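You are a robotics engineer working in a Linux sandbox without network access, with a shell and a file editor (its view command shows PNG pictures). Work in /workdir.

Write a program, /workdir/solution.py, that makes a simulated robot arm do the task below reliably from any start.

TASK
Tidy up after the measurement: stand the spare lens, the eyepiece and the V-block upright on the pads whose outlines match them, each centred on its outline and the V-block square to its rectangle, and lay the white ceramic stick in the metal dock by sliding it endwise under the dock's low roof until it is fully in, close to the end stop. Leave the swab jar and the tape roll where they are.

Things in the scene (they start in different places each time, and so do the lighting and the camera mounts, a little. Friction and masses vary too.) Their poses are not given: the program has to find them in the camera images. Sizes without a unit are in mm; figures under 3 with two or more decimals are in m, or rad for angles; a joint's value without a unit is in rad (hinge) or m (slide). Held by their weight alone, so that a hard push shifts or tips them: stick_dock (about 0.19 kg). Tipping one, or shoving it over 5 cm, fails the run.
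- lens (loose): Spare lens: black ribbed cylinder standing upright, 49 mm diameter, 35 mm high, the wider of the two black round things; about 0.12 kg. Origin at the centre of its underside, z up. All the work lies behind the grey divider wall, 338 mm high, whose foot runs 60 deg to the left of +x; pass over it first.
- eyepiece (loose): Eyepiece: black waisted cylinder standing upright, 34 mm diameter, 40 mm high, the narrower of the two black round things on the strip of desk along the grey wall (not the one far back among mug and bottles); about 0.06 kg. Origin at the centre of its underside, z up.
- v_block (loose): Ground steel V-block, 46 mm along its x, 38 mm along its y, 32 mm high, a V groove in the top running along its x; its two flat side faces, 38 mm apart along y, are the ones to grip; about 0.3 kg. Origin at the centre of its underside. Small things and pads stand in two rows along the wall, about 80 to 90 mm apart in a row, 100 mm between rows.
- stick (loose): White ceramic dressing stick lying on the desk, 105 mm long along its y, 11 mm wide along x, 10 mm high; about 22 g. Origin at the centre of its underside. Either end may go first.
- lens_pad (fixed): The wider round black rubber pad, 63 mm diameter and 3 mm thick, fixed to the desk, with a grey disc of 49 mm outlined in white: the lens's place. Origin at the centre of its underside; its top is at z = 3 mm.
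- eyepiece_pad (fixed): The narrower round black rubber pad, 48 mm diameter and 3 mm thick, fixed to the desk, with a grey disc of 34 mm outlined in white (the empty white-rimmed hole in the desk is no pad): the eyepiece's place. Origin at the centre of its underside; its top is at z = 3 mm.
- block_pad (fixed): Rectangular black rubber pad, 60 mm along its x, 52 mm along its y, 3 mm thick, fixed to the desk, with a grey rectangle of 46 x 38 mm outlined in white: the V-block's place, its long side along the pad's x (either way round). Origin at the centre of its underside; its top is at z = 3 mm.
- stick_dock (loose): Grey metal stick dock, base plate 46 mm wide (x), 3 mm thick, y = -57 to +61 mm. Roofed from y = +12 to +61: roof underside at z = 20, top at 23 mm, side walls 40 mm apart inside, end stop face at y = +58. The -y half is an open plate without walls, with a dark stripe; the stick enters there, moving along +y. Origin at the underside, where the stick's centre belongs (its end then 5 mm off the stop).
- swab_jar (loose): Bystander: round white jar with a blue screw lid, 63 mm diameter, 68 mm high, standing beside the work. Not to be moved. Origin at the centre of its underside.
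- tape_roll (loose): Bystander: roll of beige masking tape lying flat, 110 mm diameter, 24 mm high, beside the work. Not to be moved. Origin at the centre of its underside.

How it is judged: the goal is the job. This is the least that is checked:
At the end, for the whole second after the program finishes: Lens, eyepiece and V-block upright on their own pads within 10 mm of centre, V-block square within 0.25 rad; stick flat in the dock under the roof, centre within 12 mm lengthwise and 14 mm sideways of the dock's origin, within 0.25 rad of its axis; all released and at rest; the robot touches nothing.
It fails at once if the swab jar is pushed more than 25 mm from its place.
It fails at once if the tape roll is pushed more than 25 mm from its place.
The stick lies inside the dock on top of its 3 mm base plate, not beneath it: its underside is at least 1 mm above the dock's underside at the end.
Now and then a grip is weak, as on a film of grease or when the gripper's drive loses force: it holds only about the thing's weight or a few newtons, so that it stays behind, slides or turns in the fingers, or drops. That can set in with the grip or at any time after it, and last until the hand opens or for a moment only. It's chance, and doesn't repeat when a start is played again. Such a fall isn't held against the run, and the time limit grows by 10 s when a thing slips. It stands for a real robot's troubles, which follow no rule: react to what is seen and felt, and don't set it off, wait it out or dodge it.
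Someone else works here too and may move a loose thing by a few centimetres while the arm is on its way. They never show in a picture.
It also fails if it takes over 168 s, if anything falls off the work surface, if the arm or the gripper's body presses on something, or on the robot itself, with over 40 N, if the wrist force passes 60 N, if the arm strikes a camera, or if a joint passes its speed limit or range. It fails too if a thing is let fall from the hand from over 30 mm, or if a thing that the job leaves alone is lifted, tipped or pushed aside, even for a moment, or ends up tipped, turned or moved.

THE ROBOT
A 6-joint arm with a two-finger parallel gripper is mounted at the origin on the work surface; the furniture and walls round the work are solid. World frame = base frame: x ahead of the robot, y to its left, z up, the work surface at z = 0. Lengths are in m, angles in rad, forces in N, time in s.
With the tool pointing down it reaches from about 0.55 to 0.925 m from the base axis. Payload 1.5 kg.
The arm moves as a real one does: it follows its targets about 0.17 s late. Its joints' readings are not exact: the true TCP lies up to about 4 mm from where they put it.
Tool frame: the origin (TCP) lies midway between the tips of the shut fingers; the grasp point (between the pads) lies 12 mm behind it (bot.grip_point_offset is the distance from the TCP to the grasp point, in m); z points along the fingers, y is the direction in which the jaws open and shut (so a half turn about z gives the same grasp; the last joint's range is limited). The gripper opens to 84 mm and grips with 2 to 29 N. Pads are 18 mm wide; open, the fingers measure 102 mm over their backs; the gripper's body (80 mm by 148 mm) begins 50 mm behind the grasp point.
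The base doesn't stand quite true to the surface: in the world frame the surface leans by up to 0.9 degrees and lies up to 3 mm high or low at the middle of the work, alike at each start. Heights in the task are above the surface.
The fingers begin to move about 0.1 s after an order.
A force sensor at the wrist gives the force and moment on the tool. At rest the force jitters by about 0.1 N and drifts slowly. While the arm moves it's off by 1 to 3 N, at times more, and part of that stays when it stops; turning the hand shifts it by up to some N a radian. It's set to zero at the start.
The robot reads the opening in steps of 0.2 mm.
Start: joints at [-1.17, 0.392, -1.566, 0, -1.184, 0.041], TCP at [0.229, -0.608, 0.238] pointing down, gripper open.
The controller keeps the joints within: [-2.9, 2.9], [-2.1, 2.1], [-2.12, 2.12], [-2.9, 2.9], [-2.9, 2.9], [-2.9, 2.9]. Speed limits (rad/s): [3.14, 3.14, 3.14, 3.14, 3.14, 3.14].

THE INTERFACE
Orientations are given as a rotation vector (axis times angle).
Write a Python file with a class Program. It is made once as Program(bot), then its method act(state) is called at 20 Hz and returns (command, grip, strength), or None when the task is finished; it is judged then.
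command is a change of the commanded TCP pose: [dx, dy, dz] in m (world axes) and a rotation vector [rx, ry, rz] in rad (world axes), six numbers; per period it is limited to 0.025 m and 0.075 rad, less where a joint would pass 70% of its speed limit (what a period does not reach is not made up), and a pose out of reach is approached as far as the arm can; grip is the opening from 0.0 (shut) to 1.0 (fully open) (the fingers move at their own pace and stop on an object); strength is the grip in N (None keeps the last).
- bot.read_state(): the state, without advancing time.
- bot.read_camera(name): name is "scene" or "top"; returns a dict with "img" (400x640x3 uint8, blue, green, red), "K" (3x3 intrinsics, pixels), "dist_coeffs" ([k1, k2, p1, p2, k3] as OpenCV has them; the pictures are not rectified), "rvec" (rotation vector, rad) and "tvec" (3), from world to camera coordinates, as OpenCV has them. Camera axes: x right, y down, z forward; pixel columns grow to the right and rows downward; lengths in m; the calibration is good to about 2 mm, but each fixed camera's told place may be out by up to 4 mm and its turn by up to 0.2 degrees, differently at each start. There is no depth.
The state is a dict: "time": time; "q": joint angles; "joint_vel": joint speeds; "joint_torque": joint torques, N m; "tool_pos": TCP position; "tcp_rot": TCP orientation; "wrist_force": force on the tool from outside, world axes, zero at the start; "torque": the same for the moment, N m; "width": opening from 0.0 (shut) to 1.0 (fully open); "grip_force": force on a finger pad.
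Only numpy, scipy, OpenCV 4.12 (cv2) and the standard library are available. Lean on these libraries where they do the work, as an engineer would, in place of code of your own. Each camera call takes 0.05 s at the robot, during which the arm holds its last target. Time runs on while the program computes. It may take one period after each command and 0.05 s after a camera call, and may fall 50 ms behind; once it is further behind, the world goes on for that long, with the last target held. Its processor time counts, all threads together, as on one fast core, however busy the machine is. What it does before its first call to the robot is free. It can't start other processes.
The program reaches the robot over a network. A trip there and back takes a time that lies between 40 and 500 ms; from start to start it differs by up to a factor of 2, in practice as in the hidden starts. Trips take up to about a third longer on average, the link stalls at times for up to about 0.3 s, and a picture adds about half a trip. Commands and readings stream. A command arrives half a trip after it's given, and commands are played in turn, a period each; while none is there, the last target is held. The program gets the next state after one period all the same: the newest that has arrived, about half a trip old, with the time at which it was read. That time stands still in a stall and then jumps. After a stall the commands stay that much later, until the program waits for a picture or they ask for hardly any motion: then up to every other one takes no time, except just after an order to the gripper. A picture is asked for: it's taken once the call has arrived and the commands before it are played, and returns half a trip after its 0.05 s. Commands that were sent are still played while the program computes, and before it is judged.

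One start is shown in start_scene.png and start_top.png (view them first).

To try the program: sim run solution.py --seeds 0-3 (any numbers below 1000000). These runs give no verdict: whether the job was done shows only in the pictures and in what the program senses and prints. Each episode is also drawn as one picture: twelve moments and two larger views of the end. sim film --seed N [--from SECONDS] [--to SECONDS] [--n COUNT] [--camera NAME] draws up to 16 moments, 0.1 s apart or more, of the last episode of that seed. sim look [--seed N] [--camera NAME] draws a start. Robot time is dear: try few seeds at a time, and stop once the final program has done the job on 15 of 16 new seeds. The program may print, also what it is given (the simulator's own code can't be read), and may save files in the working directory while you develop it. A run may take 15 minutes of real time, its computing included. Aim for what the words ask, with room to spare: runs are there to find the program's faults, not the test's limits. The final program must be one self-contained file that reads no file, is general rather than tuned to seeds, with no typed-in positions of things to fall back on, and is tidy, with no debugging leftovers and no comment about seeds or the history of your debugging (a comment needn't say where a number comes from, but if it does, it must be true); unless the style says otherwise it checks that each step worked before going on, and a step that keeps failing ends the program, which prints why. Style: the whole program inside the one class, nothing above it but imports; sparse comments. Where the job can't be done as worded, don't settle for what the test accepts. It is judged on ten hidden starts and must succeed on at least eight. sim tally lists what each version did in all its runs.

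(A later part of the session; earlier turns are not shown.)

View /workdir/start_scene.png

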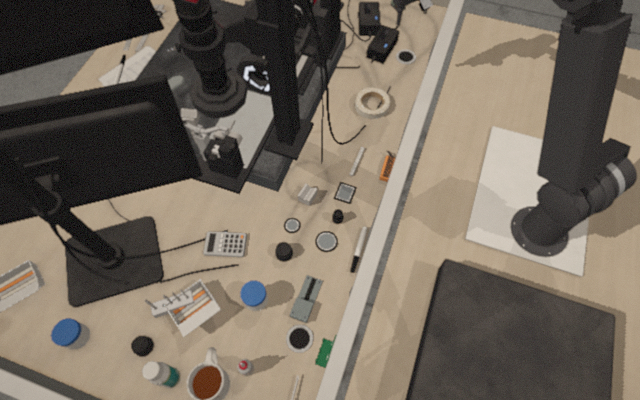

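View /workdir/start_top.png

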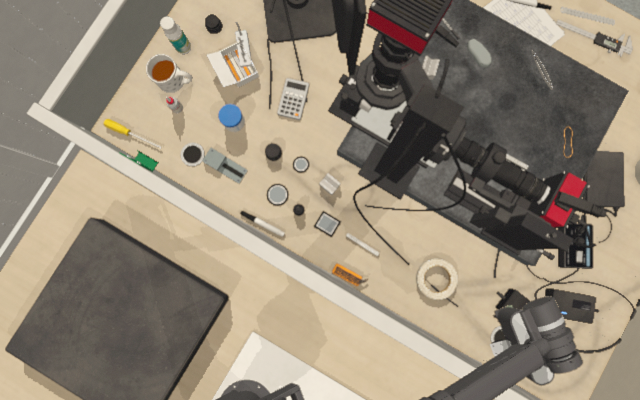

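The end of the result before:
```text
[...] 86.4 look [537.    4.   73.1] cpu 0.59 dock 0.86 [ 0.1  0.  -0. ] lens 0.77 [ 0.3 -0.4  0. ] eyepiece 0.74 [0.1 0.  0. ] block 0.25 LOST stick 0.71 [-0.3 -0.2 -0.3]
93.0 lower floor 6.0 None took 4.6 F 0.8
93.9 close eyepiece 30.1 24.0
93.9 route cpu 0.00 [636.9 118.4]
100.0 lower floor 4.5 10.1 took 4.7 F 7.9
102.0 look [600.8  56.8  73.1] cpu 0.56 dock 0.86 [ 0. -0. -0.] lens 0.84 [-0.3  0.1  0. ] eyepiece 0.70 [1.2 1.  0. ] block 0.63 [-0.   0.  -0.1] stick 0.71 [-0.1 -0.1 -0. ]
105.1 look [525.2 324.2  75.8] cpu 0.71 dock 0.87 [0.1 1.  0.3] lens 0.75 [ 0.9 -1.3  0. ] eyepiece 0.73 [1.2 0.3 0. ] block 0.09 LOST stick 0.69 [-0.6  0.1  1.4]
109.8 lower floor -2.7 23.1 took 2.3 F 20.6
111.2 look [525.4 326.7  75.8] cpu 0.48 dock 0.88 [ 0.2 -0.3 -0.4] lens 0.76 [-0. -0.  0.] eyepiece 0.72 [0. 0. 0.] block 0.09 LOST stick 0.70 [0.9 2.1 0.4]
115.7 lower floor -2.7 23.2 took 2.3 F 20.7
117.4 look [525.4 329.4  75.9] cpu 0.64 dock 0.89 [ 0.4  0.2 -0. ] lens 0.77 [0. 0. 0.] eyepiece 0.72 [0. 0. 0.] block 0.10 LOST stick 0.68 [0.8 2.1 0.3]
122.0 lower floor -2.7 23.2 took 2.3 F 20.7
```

View /workdir/pics/film_18_1.png

View /workdir/pics/film_18_2.png

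```bash
cd /workdir; ls logs pics; sed -n '/# ---- motion/,$p' solution.py
```

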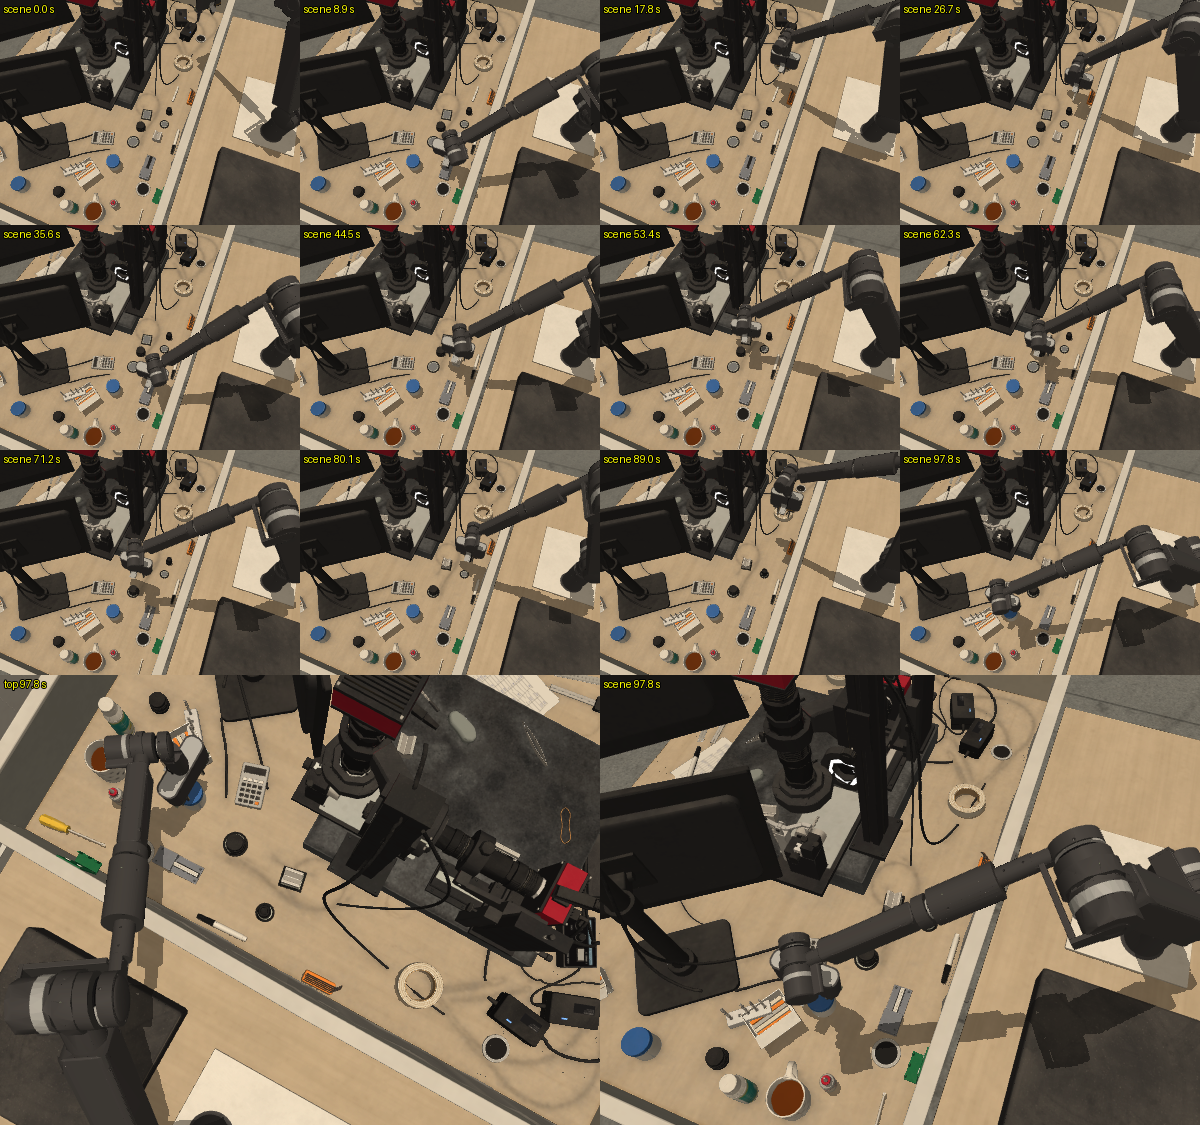

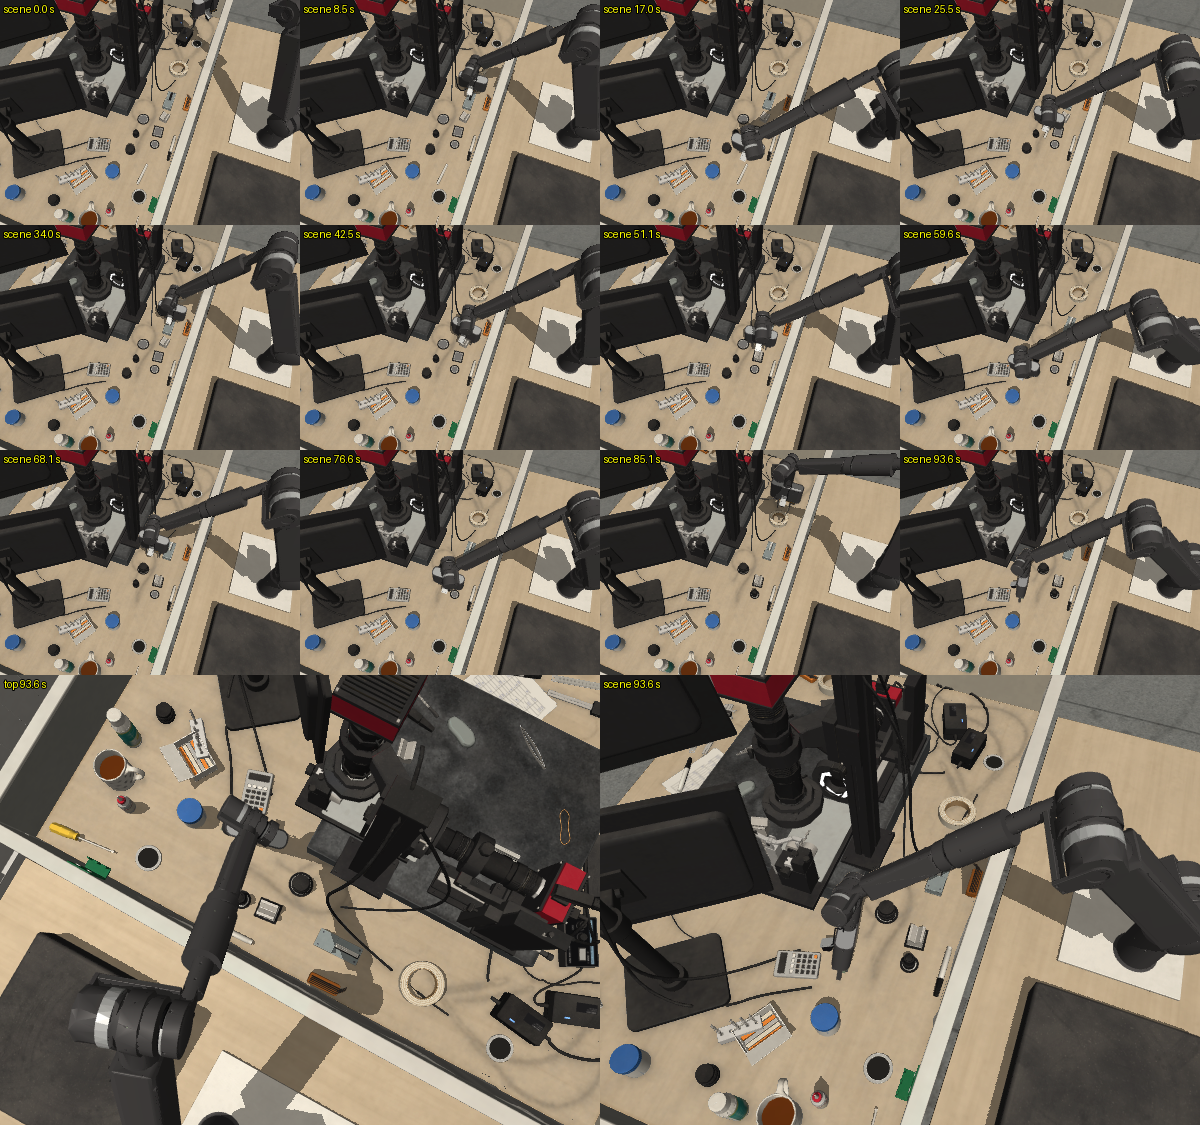

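```text
logs:
24834_2213.pkl
25374_2213.pkl

pics:
film_13_0.png
film_14_0.png
film_15_0.png
film_18_0.png
film_18_1.png
film_18_2.png
look_1.png
    # ---- motion: generators that change self.target, (x, y, z, yaw), once a period ----

    def hand(self, state=None):
        state = state or self.state
        to_wall = self.TO_WORLD.inv()
        jaws = (to_wall * Rotation.from_rotvec(state["tcp_rot"])).apply([0, -1, 0])
        return np.r_[to_wall.apply(state["tool_pos"]), np.arctan2(jaws[1], jaws[0])]

    def width(self):
        return self.state["width"] * self.OPENING

    def upward_force(self, periods):
        return np.mean([state["wrist_force"][2] for state in list(self.history)[-periods:]])

    def desk_height(self, y):
        return np.interp(y, *np.transpose(sorted(self.desk))) if self.desk else 0.0

    def tick(self):
        yield
        if self.held and self.width() < 0.5 * self.SIZE[self.held][0]:
            name = self.held
            self.let_go(self.hand(self.history[-6]))
            raise self.Retry(f"the {name} slipped out of the fingers")

    def wait(self, seconds, until=lambda: False):
        end = self.state["time"] + seconds
        while self.state["time"] < end:
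            if until():
                return True
            yield from self.tick()
        return False

    def settle(self):
        def arrived():
            error = self.hand() - self.target
            return np.linalg.norm(error[:3]) < 0.0012 and abs(self.wrap(error[3], 2 * np.pi)) < 0.01

        if not (yield from self.wait(2.0, arrived)) and np.linalg.norm((self.hand() - self.target)[:3]) > 0.004:
            raise self.Retry("the arm did not reach its target")

    def move(self, goal, speed=0.22):
        start = self.target.copy()
        span = goal - start
        distance = np.linalg.norm(span[:3])
        seconds = max(distance / speed, 1.9 * np.sqrt(distance), abs(span[3]) / 0.9, self.DT)
        for phase in np.linspace(0, np.pi, int(seconds / self.DT) + 2)[1:]:
            self.target = start + span * (1 - np.cos(phase)) / 2
            yield from self.tick()

    def move_to_height(self, z, speed=0.15):
        yield from self.move(np.r_[self.target[:2], z, self.target[3]], speed)

    def lower(self, floor, gentle_below=-1.0):
        """Descends to floor; returns the height at which it met something first, or None.

        The target leads the measured height by a few mm only, which bounds the force whatever the delay.
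        """
        yield from self.settle()
        yield from self.wait(0.15)
        rest = self.upward_force(3)
        deadline = self.state["time"] + 4 + (self.target[2] - floor) / 0.004
        while self.state["time"] < deadline:
            z = self.hand()[2]
            if self.upward_force(1) - rest > 2.5:
                self.target[2] = max(self.target[2], z - 0.0008)
                yield from self.wait(0.5)
                if self.upward_force(3) - rest > 2.0:
                    z = self.hand()[2]
                    self.target[2] = z
                    return z
            elif z < floor + 0.001:
                return None
            lowest = max(floor, z - 0.007, min(gentle_below, z - 0.0025))
            self.target[2] = min(self.target[2], max(lowest, self.target[2] - 0.001))
            yield from self.tick()
        raise self.Retry("the arm is held up on its way down")

    def close_on(self, name):
        self.opening = 0.0
        yield from self.wait(2.0, lambda: self.state["grip_force"] > 0.7 * self.STRENGTH or self.width() < 0.002)
        yield from self.wait(0.2)
        size = self.SIZE[name][0]
        if not 0.7 * size < self.width() < size + 0.004:
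            raise self.Retry(f"the fingers closed to {self.width() * 1000:.0f} mm on the {name}")
        if self.state["grip_force"] < 0.5 * self.STRENGTH:
            raise self.Retry(f"the grip on the {name} is weak")
        self.held = name
        self.in_hand = self.poses.pop(name) - np.r_[0, 0, self.target[3]]
        self.in_hand[:2] = 0, self.inner(self.true_pose(self.target), self.in_hand[:2])[1]

    def true_pose(self, hand):
        return np.r_[hand[:2] + self.hand_error, hand[3]]

    def load_pose(self, hand):
        pose = self.true_pose(hand)
        return np.r_[self.outer(pose, self.in_hand[:2]), pose[2] + self.in_hand[2]]

    def let_go(self, hand):
        self.poses[self.held] = self.load_pose(hand)
        self.held = None

    def open_fingers(self):
        self.opening = min(self.width() + 0.016, self.OPENING)
        if not (yield from self.wait(2.0, lambda: self.width() > self.opening - 0.004)):
            raise self.Abort("the fingers do not open")

    def back_away(self):
        """Sets down whatever is in the hand, opens it and rises."""
        ground = self.desk_height(self.target[1])
        if self.held:
            try:
                yield from self.lower(ground)
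                self.let_go(self.target)
            except self.Retry as trouble:
                if self.held:
                    raise self.Abort(f"cannot set the {self.held} down: {trouble}")
        if self.opening == 0.0:
            yield from self.open_fingers()
        yield from self.move_to_height(max(self.target[2], ground + self.TRAVEL))

    # ---- room for the fingers and for what they carry ----

    def discs(self, name, pose):
        """The outline of a thing as discs: x, y, radius."""
        if name == "stick":
            centres, radius = [(0, y) for y in np.linspace(-0.047, 0.047, 8)], 0.007
        elif name == "dock":
            centres, radius = [(x, y) for x in (-0.01, 0.01) for y in (0.025, 0.048)], 0.015
        elif name == "block":
            centres, radius = [(x, y) for x in (-0.008, 0.008) for y in (-0.012, 0.012)], 0.013
        else:
            centres, radius = [(0, 0)], self.SIZE[name][0] / 2
        return np.c_[self.outer(pose, centres), np.full(len(centres), radius)]

    def finger_discs(self, pose, opening):
        centres = [(side * (opening / 2 + 0.0045), y) for side in (-1, 1) for y in (-0.005, 0.005)]
        return np.c_[self.outer(pose, centres), np.full(4, 0.006)]

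    def load_room(self, hand):
        pose, name = self.true_pose(hand), self.held
        discs = np.vstack([self.discs(name, self.load_pose(hand)), self.finger_discs(pose, self.SIZE[name][0])])
        return self.clearance(discs, [self.PLACE[name]])

    def clearance(self, discs, ignore):
        others = np.vstack([self.discs(n, self.poses[n]) for n in self.LOOSE if n in self.poses and n not in ignore])
        return (np.linalg.norm(discs[:, None, :2] - others[:, :2], axis=2) - discs[:, 2:] - others[:, 2]).min()

    def jaw_pose(self, name, pose):
        """The hand's pose round a thing at pose, and the room left beside the open fingers."""
        turns = [0] if name in self.SYMMETRY else [0, 0.4, -0.4, 0.8, -0.8, -1.2, -1.57]
        options = []
        for turn in turns:
            yaw = self.wrap(pose[2] + 0.4) - 0.4 if name in self.SYMMETRY else turn
            jaws = np.r_[pose[:2], yaw]
            options.append((jaws, self.clearance(self.finger_discs(jaws, self.SIZE[name][0] + 0.026), [name])))
        return max(options, key=lambda option: min(option[1], 0.008))

    def route(self, goal):
        """The shortest low way to goal that keeps the load off other things, or None."""
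        start = self.target
        ways = [[]] + [[(x, start[1]), (x, goal[1])] for x in np.arange(0.52, 0.661, 0.01)]
        ways += [[(start[0], y), (goal[0], y)] for y in np.arange(0.05, 0.36, 0.02)]
        ways += [[(x, start[1] + lead), (x, goal[1] - lead)] for x in np.arange(0.56, 0.611, 0.005)
                 for lead in [np.sign(goal[1] - start[1]) * 0.03]]
        ways = [np.array([start[:2], *way, goal[:2]]) for way in ways]
        needed = max(min(0.009, self.load_room(start) - 0.002, self.load_room(goal) - 0.002), 0.003)
        for way in sorted(ways, key=lambda way: np.linalg.norm(np.diff(way, axis=0), axis=1).sum()):
            if np.any((way[1:-1, 0] > 0.615) & (way[1:-1, 1] < 0.11)):    # the measuring column stands there
                continue
            covered = np.r_[0, np.cumsum(np.linalg.norm(np.diff(way, axis=0), axis=1))] + 1e-9
            hands = np.c_[way, np.full(len(way), goal[2]), start[3] + (goal[3] - start[3]) * covered / covered[-1]]
            if all(self.load_room(hand) > needed for a, b in zip(hands, hands[1:])
                   for hand in np.linspace(a, b, int(np.linalg.norm((b - a)[:2]) / 0.015) + 2)):
                return hands[1:]
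        return None

    def carry(self, goal):
        """Lifts the load to goal's height and takes it there, round the other things if it can."""
        way = self.route(goal) if goal[2] > self.target[2] - 0.005 else None
        if way is None:
            high = self.desk_height(goal[1]) + self.TRAVEL + 0.005
            way = [np.r_[goal[:2], max(high, goal[2]), goal[3]], goal]
        yield from self.move_to_height(way[0][2], 0.08)
        for hand in way:
            yield from self.move(hand, 0.14)

    # ---- the job ----

    def aim(self, pose, z):
        return np.r_[pose[:2] - self.hand_error, z, pose[2]]

    def park_and_look(self):
        yield from self.move(self.PARK)
        yield from self.settle()
        self.look(everywhere=True)

    def go_and_see(self, name):
        """Looks from right beside the thing, on the side where the arm leaves it in the scene camera's view."""
        x, y, yaw = self.poses[name]
        yaw = self.wrap(yaw + 0.4) - 0.4 if name in self.SYMMETRY else 0.0
        beside = y - self.SIZE[name][1] / 2 - 0.045 - 0.04 * abs(np.sin(yaw))
        x = np.clip(x, 0.525, 0.60 if beside < 0.11 else 0.65)
        yield from self.move(np.array([x, beside, self.desk_height(y) + self.TRAVEL, np.clip(yaw, -0.3, 0.3)]))
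        yield from self.settle()
        self.look()
        if name not in self.in_view:
            yield from self.park_and_look()
        if name not in self.in_view:
            raise self.Retry(f"cannot find the {name}, or it has fallen over")

    def reach_down(self, pose):
        """Goes over pose and down to just above the things near it."""
        ground = self.desk_height(pose[1])
        near = [self.SIZE[n][2] for n in self.LOOSE if np.hypot(*(self.poses[n] - pose)[:2]) < 0.075]
        yield from self.move(self.aim(pose, ground + self.TRAVEL))
        yield from self.move_to_height(ground + max(near + [0.01]) + 0.008)

    def touch(self, expected, slack):
        z = yield from self.lower(expected - slack, gentle_below=expected + 0.004)
        if z is None or z > expected + slack:
            raise self.Retry("the fingertips did not find the surface where it should be")
        # Joint friction keeps the tips pressed down until the target is well above them.
        yield from self.move_to_height(z + 0.007)
        if not (yield from self.wait(2.0, lambda: self.hand()[2] > z + 0.003)):
            raise self.Retry("the fingertips did not lift off")
        return z

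    def measure_dock_height(self):
        self.opening = 0.012
        yield from self.go_and_see("dock")
        dock = self.poses["dock"]
        spot = np.r_[self.outer(dock, [0, -0.025]), self.wrap(dock[2])]
        yield from self.reach_down(spot)
        z = yield from self.touch(self.PLATE, 0.01)
        self.desk.append((spot[1], z - self.PLATE))
        yield from self.back_away()

    def misfit(self, name):
        """Offset and turn of a thing from its place, in the place's frame."""
        pose, place = self.poses[name], self.poses[self.PLACE[name]]
        return self.inner(place, pose[:2]), self.wrap(pose[2] - place[2]) if name in self.SYMMETRY else 0.0

    def in_place(self, name, tolerance):
        (across, along), turn = self.misfit(name)
        off = max(abs(across) - 0.003, abs(along)) if name == "stick" else np.hypot(across, along)
        return off < tolerance and abs(turn) < 22 * tolerance

    def deliver_part(self, name):
        tips = 0.009
        jaws, _ = self.jaw_pose(name, self.poses[name])
        base = self.desk_height(jaws[1]) + self.base_height(name, self.poses[name])
        self.opening = self.SIZE[name][0] + 0.026
        yield from self.reach_down(jaws)
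        if (yield from self.lower(base + tips)) is not None:
            raise self.Retry(f"a finger came down on something beside the {name}")
        yield from self.close_on(name)
        tips = self.hand()[2] - base

        jaws, _ = self.jaw_pose(name, self.poses[self.PLACE[name]])
        if name in self.SYMMETRY:
            jaws[2] = self.target[3] + self.wrap(jaws[2] - self.target[3])
        jaws[:2] = self.outer(jaws, -self.in_hand[:2])
        pad = self.desk_height(jaws[1]) + self.PLATE
        # High enough for the fingers to close over a part that stays behind.
        yield from self.carry(self.aim(jaws, max(base, pad) + self.SIZE[name][2] + 0.003))
        yield from self.lower(pad + tips - 0.0015)

    def stick_hand(self, along):
        """The hand's pose that puts the held stick on the dock's axis, its centre at along."""
        dock = self.poses["dock"]
        jaws = np.r_[self.outer(dock, [0, along]), self.target[3] + self.wrap(dock[2] - self.target[3])]
        jaws[:2] = self.outer(jaws, -self.in_hand[:2])
        return jaws

    def deliver_stick(self, name):
        hover = 0.003
        stick, dock = self.poses[name], self.poses["dock"]
        (across, along), turn = self.misfit(name)
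        entered = abs(across) < 0.017 and abs(turn) < 0.35 and self.STICK_ENTRY < along < 0.015
        jaws, _ = self.jaw_pose(name, stick)
        jaws[:2] = self.outer(np.r_[stick[:2], dock[2] + turn], [0, -self.STICK_GRIP - max(along, 0) * entered])
        base = self.base_height(name, jaws)
        self.opening = self.SIZE[name][0] + 0.026
        yield from self.reach_down(jaws)
        first = len(self.desk) < 2
        z = yield from self.touch(self.desk_height(jaws[1]) + base, 0.012 if first else 0.006)
        if first and not base:
            self.desk.append((jaws[1], z))
        yield from self.lower(z + 0.0025)
        yield from self.close_on(name)

        level = self.desk_height(dock[1]) + self.PLATE + self.hand()[2] - z    # of the hand, with the stick on the plate
        if entered:
            yield from self.move_to_height(level + hover)
            yield from self.settle()
        else:
            yield from self.line_up_with_dock(max(level, z) + 0.028)
            z = yield from self.lower(level + hover, gentle_below=level + 0.006)
            if z is not None and z > level + 0.009:
                raise self.Retry("the stick came down on something")
        yield from self.move(self.aim(self.stick_hand(0.0), self.target[2]), 0.03)
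        yield from self.lower(level - 0.0005)

    def line_up_with_dock(self, z):
        """Takes the stick over the dock's open end, after a look from further back."""
        for _ in range(3):
            dock = self.poses["dock"]
            back = self.aim(self.stick_hand(self.STICK_ENTRY - 0.045), z)
            if self.load_room(back) < 0.006:
                back[2] += 0.03
            yield from self.carry(back)
            yield from self.settle()
            self.look()
            if "dock" not in self.in_view:
                yield from self.move_to_height(z + 0.04)
                yield from self.move(self.target + [0, -0.06, 0, 0])
                yield from self.settle()
                self.look(everywhere=True)
            elif np.hypot(*(self.poses["dock"] - dock)[:2]) < 0.02:
                yield from self.carry(self.aim(self.stick_hand(self.STICK_ENTRY), self.target[2]))
                yield from self.move_to_height(z)
                return
        raise self.Retry("cannot get a steady sight of the dock")

    def tidy(self, name):
        yield from self.go_and_see(name)
        if self.in_place(name, 0.004):
            return
        yield from (self.deliver_stick if name == "stick" else self.deliver_part)(name)
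        across = self.turn(self.target[3])[:, 0]
        self.let_go(self.target)
        expected = self.poses[name]
        yield from self.wait(0.15)
        yield from self.back_away()
        yield from self.go_and_see(name)
        # The jaws centred the thing, so what it is off across them is the hand's error against the cameras.
        error = (self.poses[name] - expected)[:2]
        if np.hypot(*error) < 0.012:
            self.hand_error += across * (error @ across)
        if not self.in_place(name, 0.004 if self.state["time"] < 110 else 0.006):
            raise self.Retry(f"the {name} is {np.hypot(*self.misfit(name)[0]) * 1000:.0f} mm off its place")

    def hindered(self, name):
        place = self.poses[self.PLACE[name]]
        if name == "stick":
            room = self.clearance(self.discs(name, np.r_[self.outer(place, [0, self.STICK_ENTRY]), place[2]]),
                                  [name, "dock"])
        else:
            room = self.clearance(self.discs(name, place), [name])
        return min(room, self.jaw_pose(name, self.poses[name])[1]) < 0.003

    def attempt(self, step, failures, label):
        try:
            yield from step
            return True
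        except self.Retry as trouble:
            failures[label] += 1
            print(f"{self.state['time']:.1f} s: {trouble}")
            yield from self.back_away()
            if failures[label] >= self.TRIES:
                raise self.Abort(f"{label}: failed {self.TRIES} times, last because {trouble}")
            return False

    def first_look(self):
        yield from self.wait(0.1)
        self.survey()

    def run(self):
        failures, pending = Counter(), list(self.PLACE)
        try:
            while not (yield from self.attempt(self.first_look(), failures, "survey")):
                pass
            yield from self.move(self.PARK)
            while not (yield from self.attempt(self.measure_dock_height(), failures, "dock height")):
                pass
            while pending:
                name = min(pending, key=self.hindered)
                if (yield from self.attempt(self.tidy(name), failures, name)):
                    pending.remove(name)
                if not pending:
                    yield from self.attempt(self.park_and_look(), failures, "last look")
                    pending = [n for n in self.PLACE if n not in self.in_view or not self.in_place(n, 0.0065)]
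                    failures.update(pending)
                    if any(failures[n] > self.TRIES for n in pending):
                        raise self.Abort(f"the last look keeps finding fault with: {', '.join(pending)}")
            print("Done: everything is seen in its place.")
        except self.Abort as reason:
            print(f"Stopped: {reason}")
```

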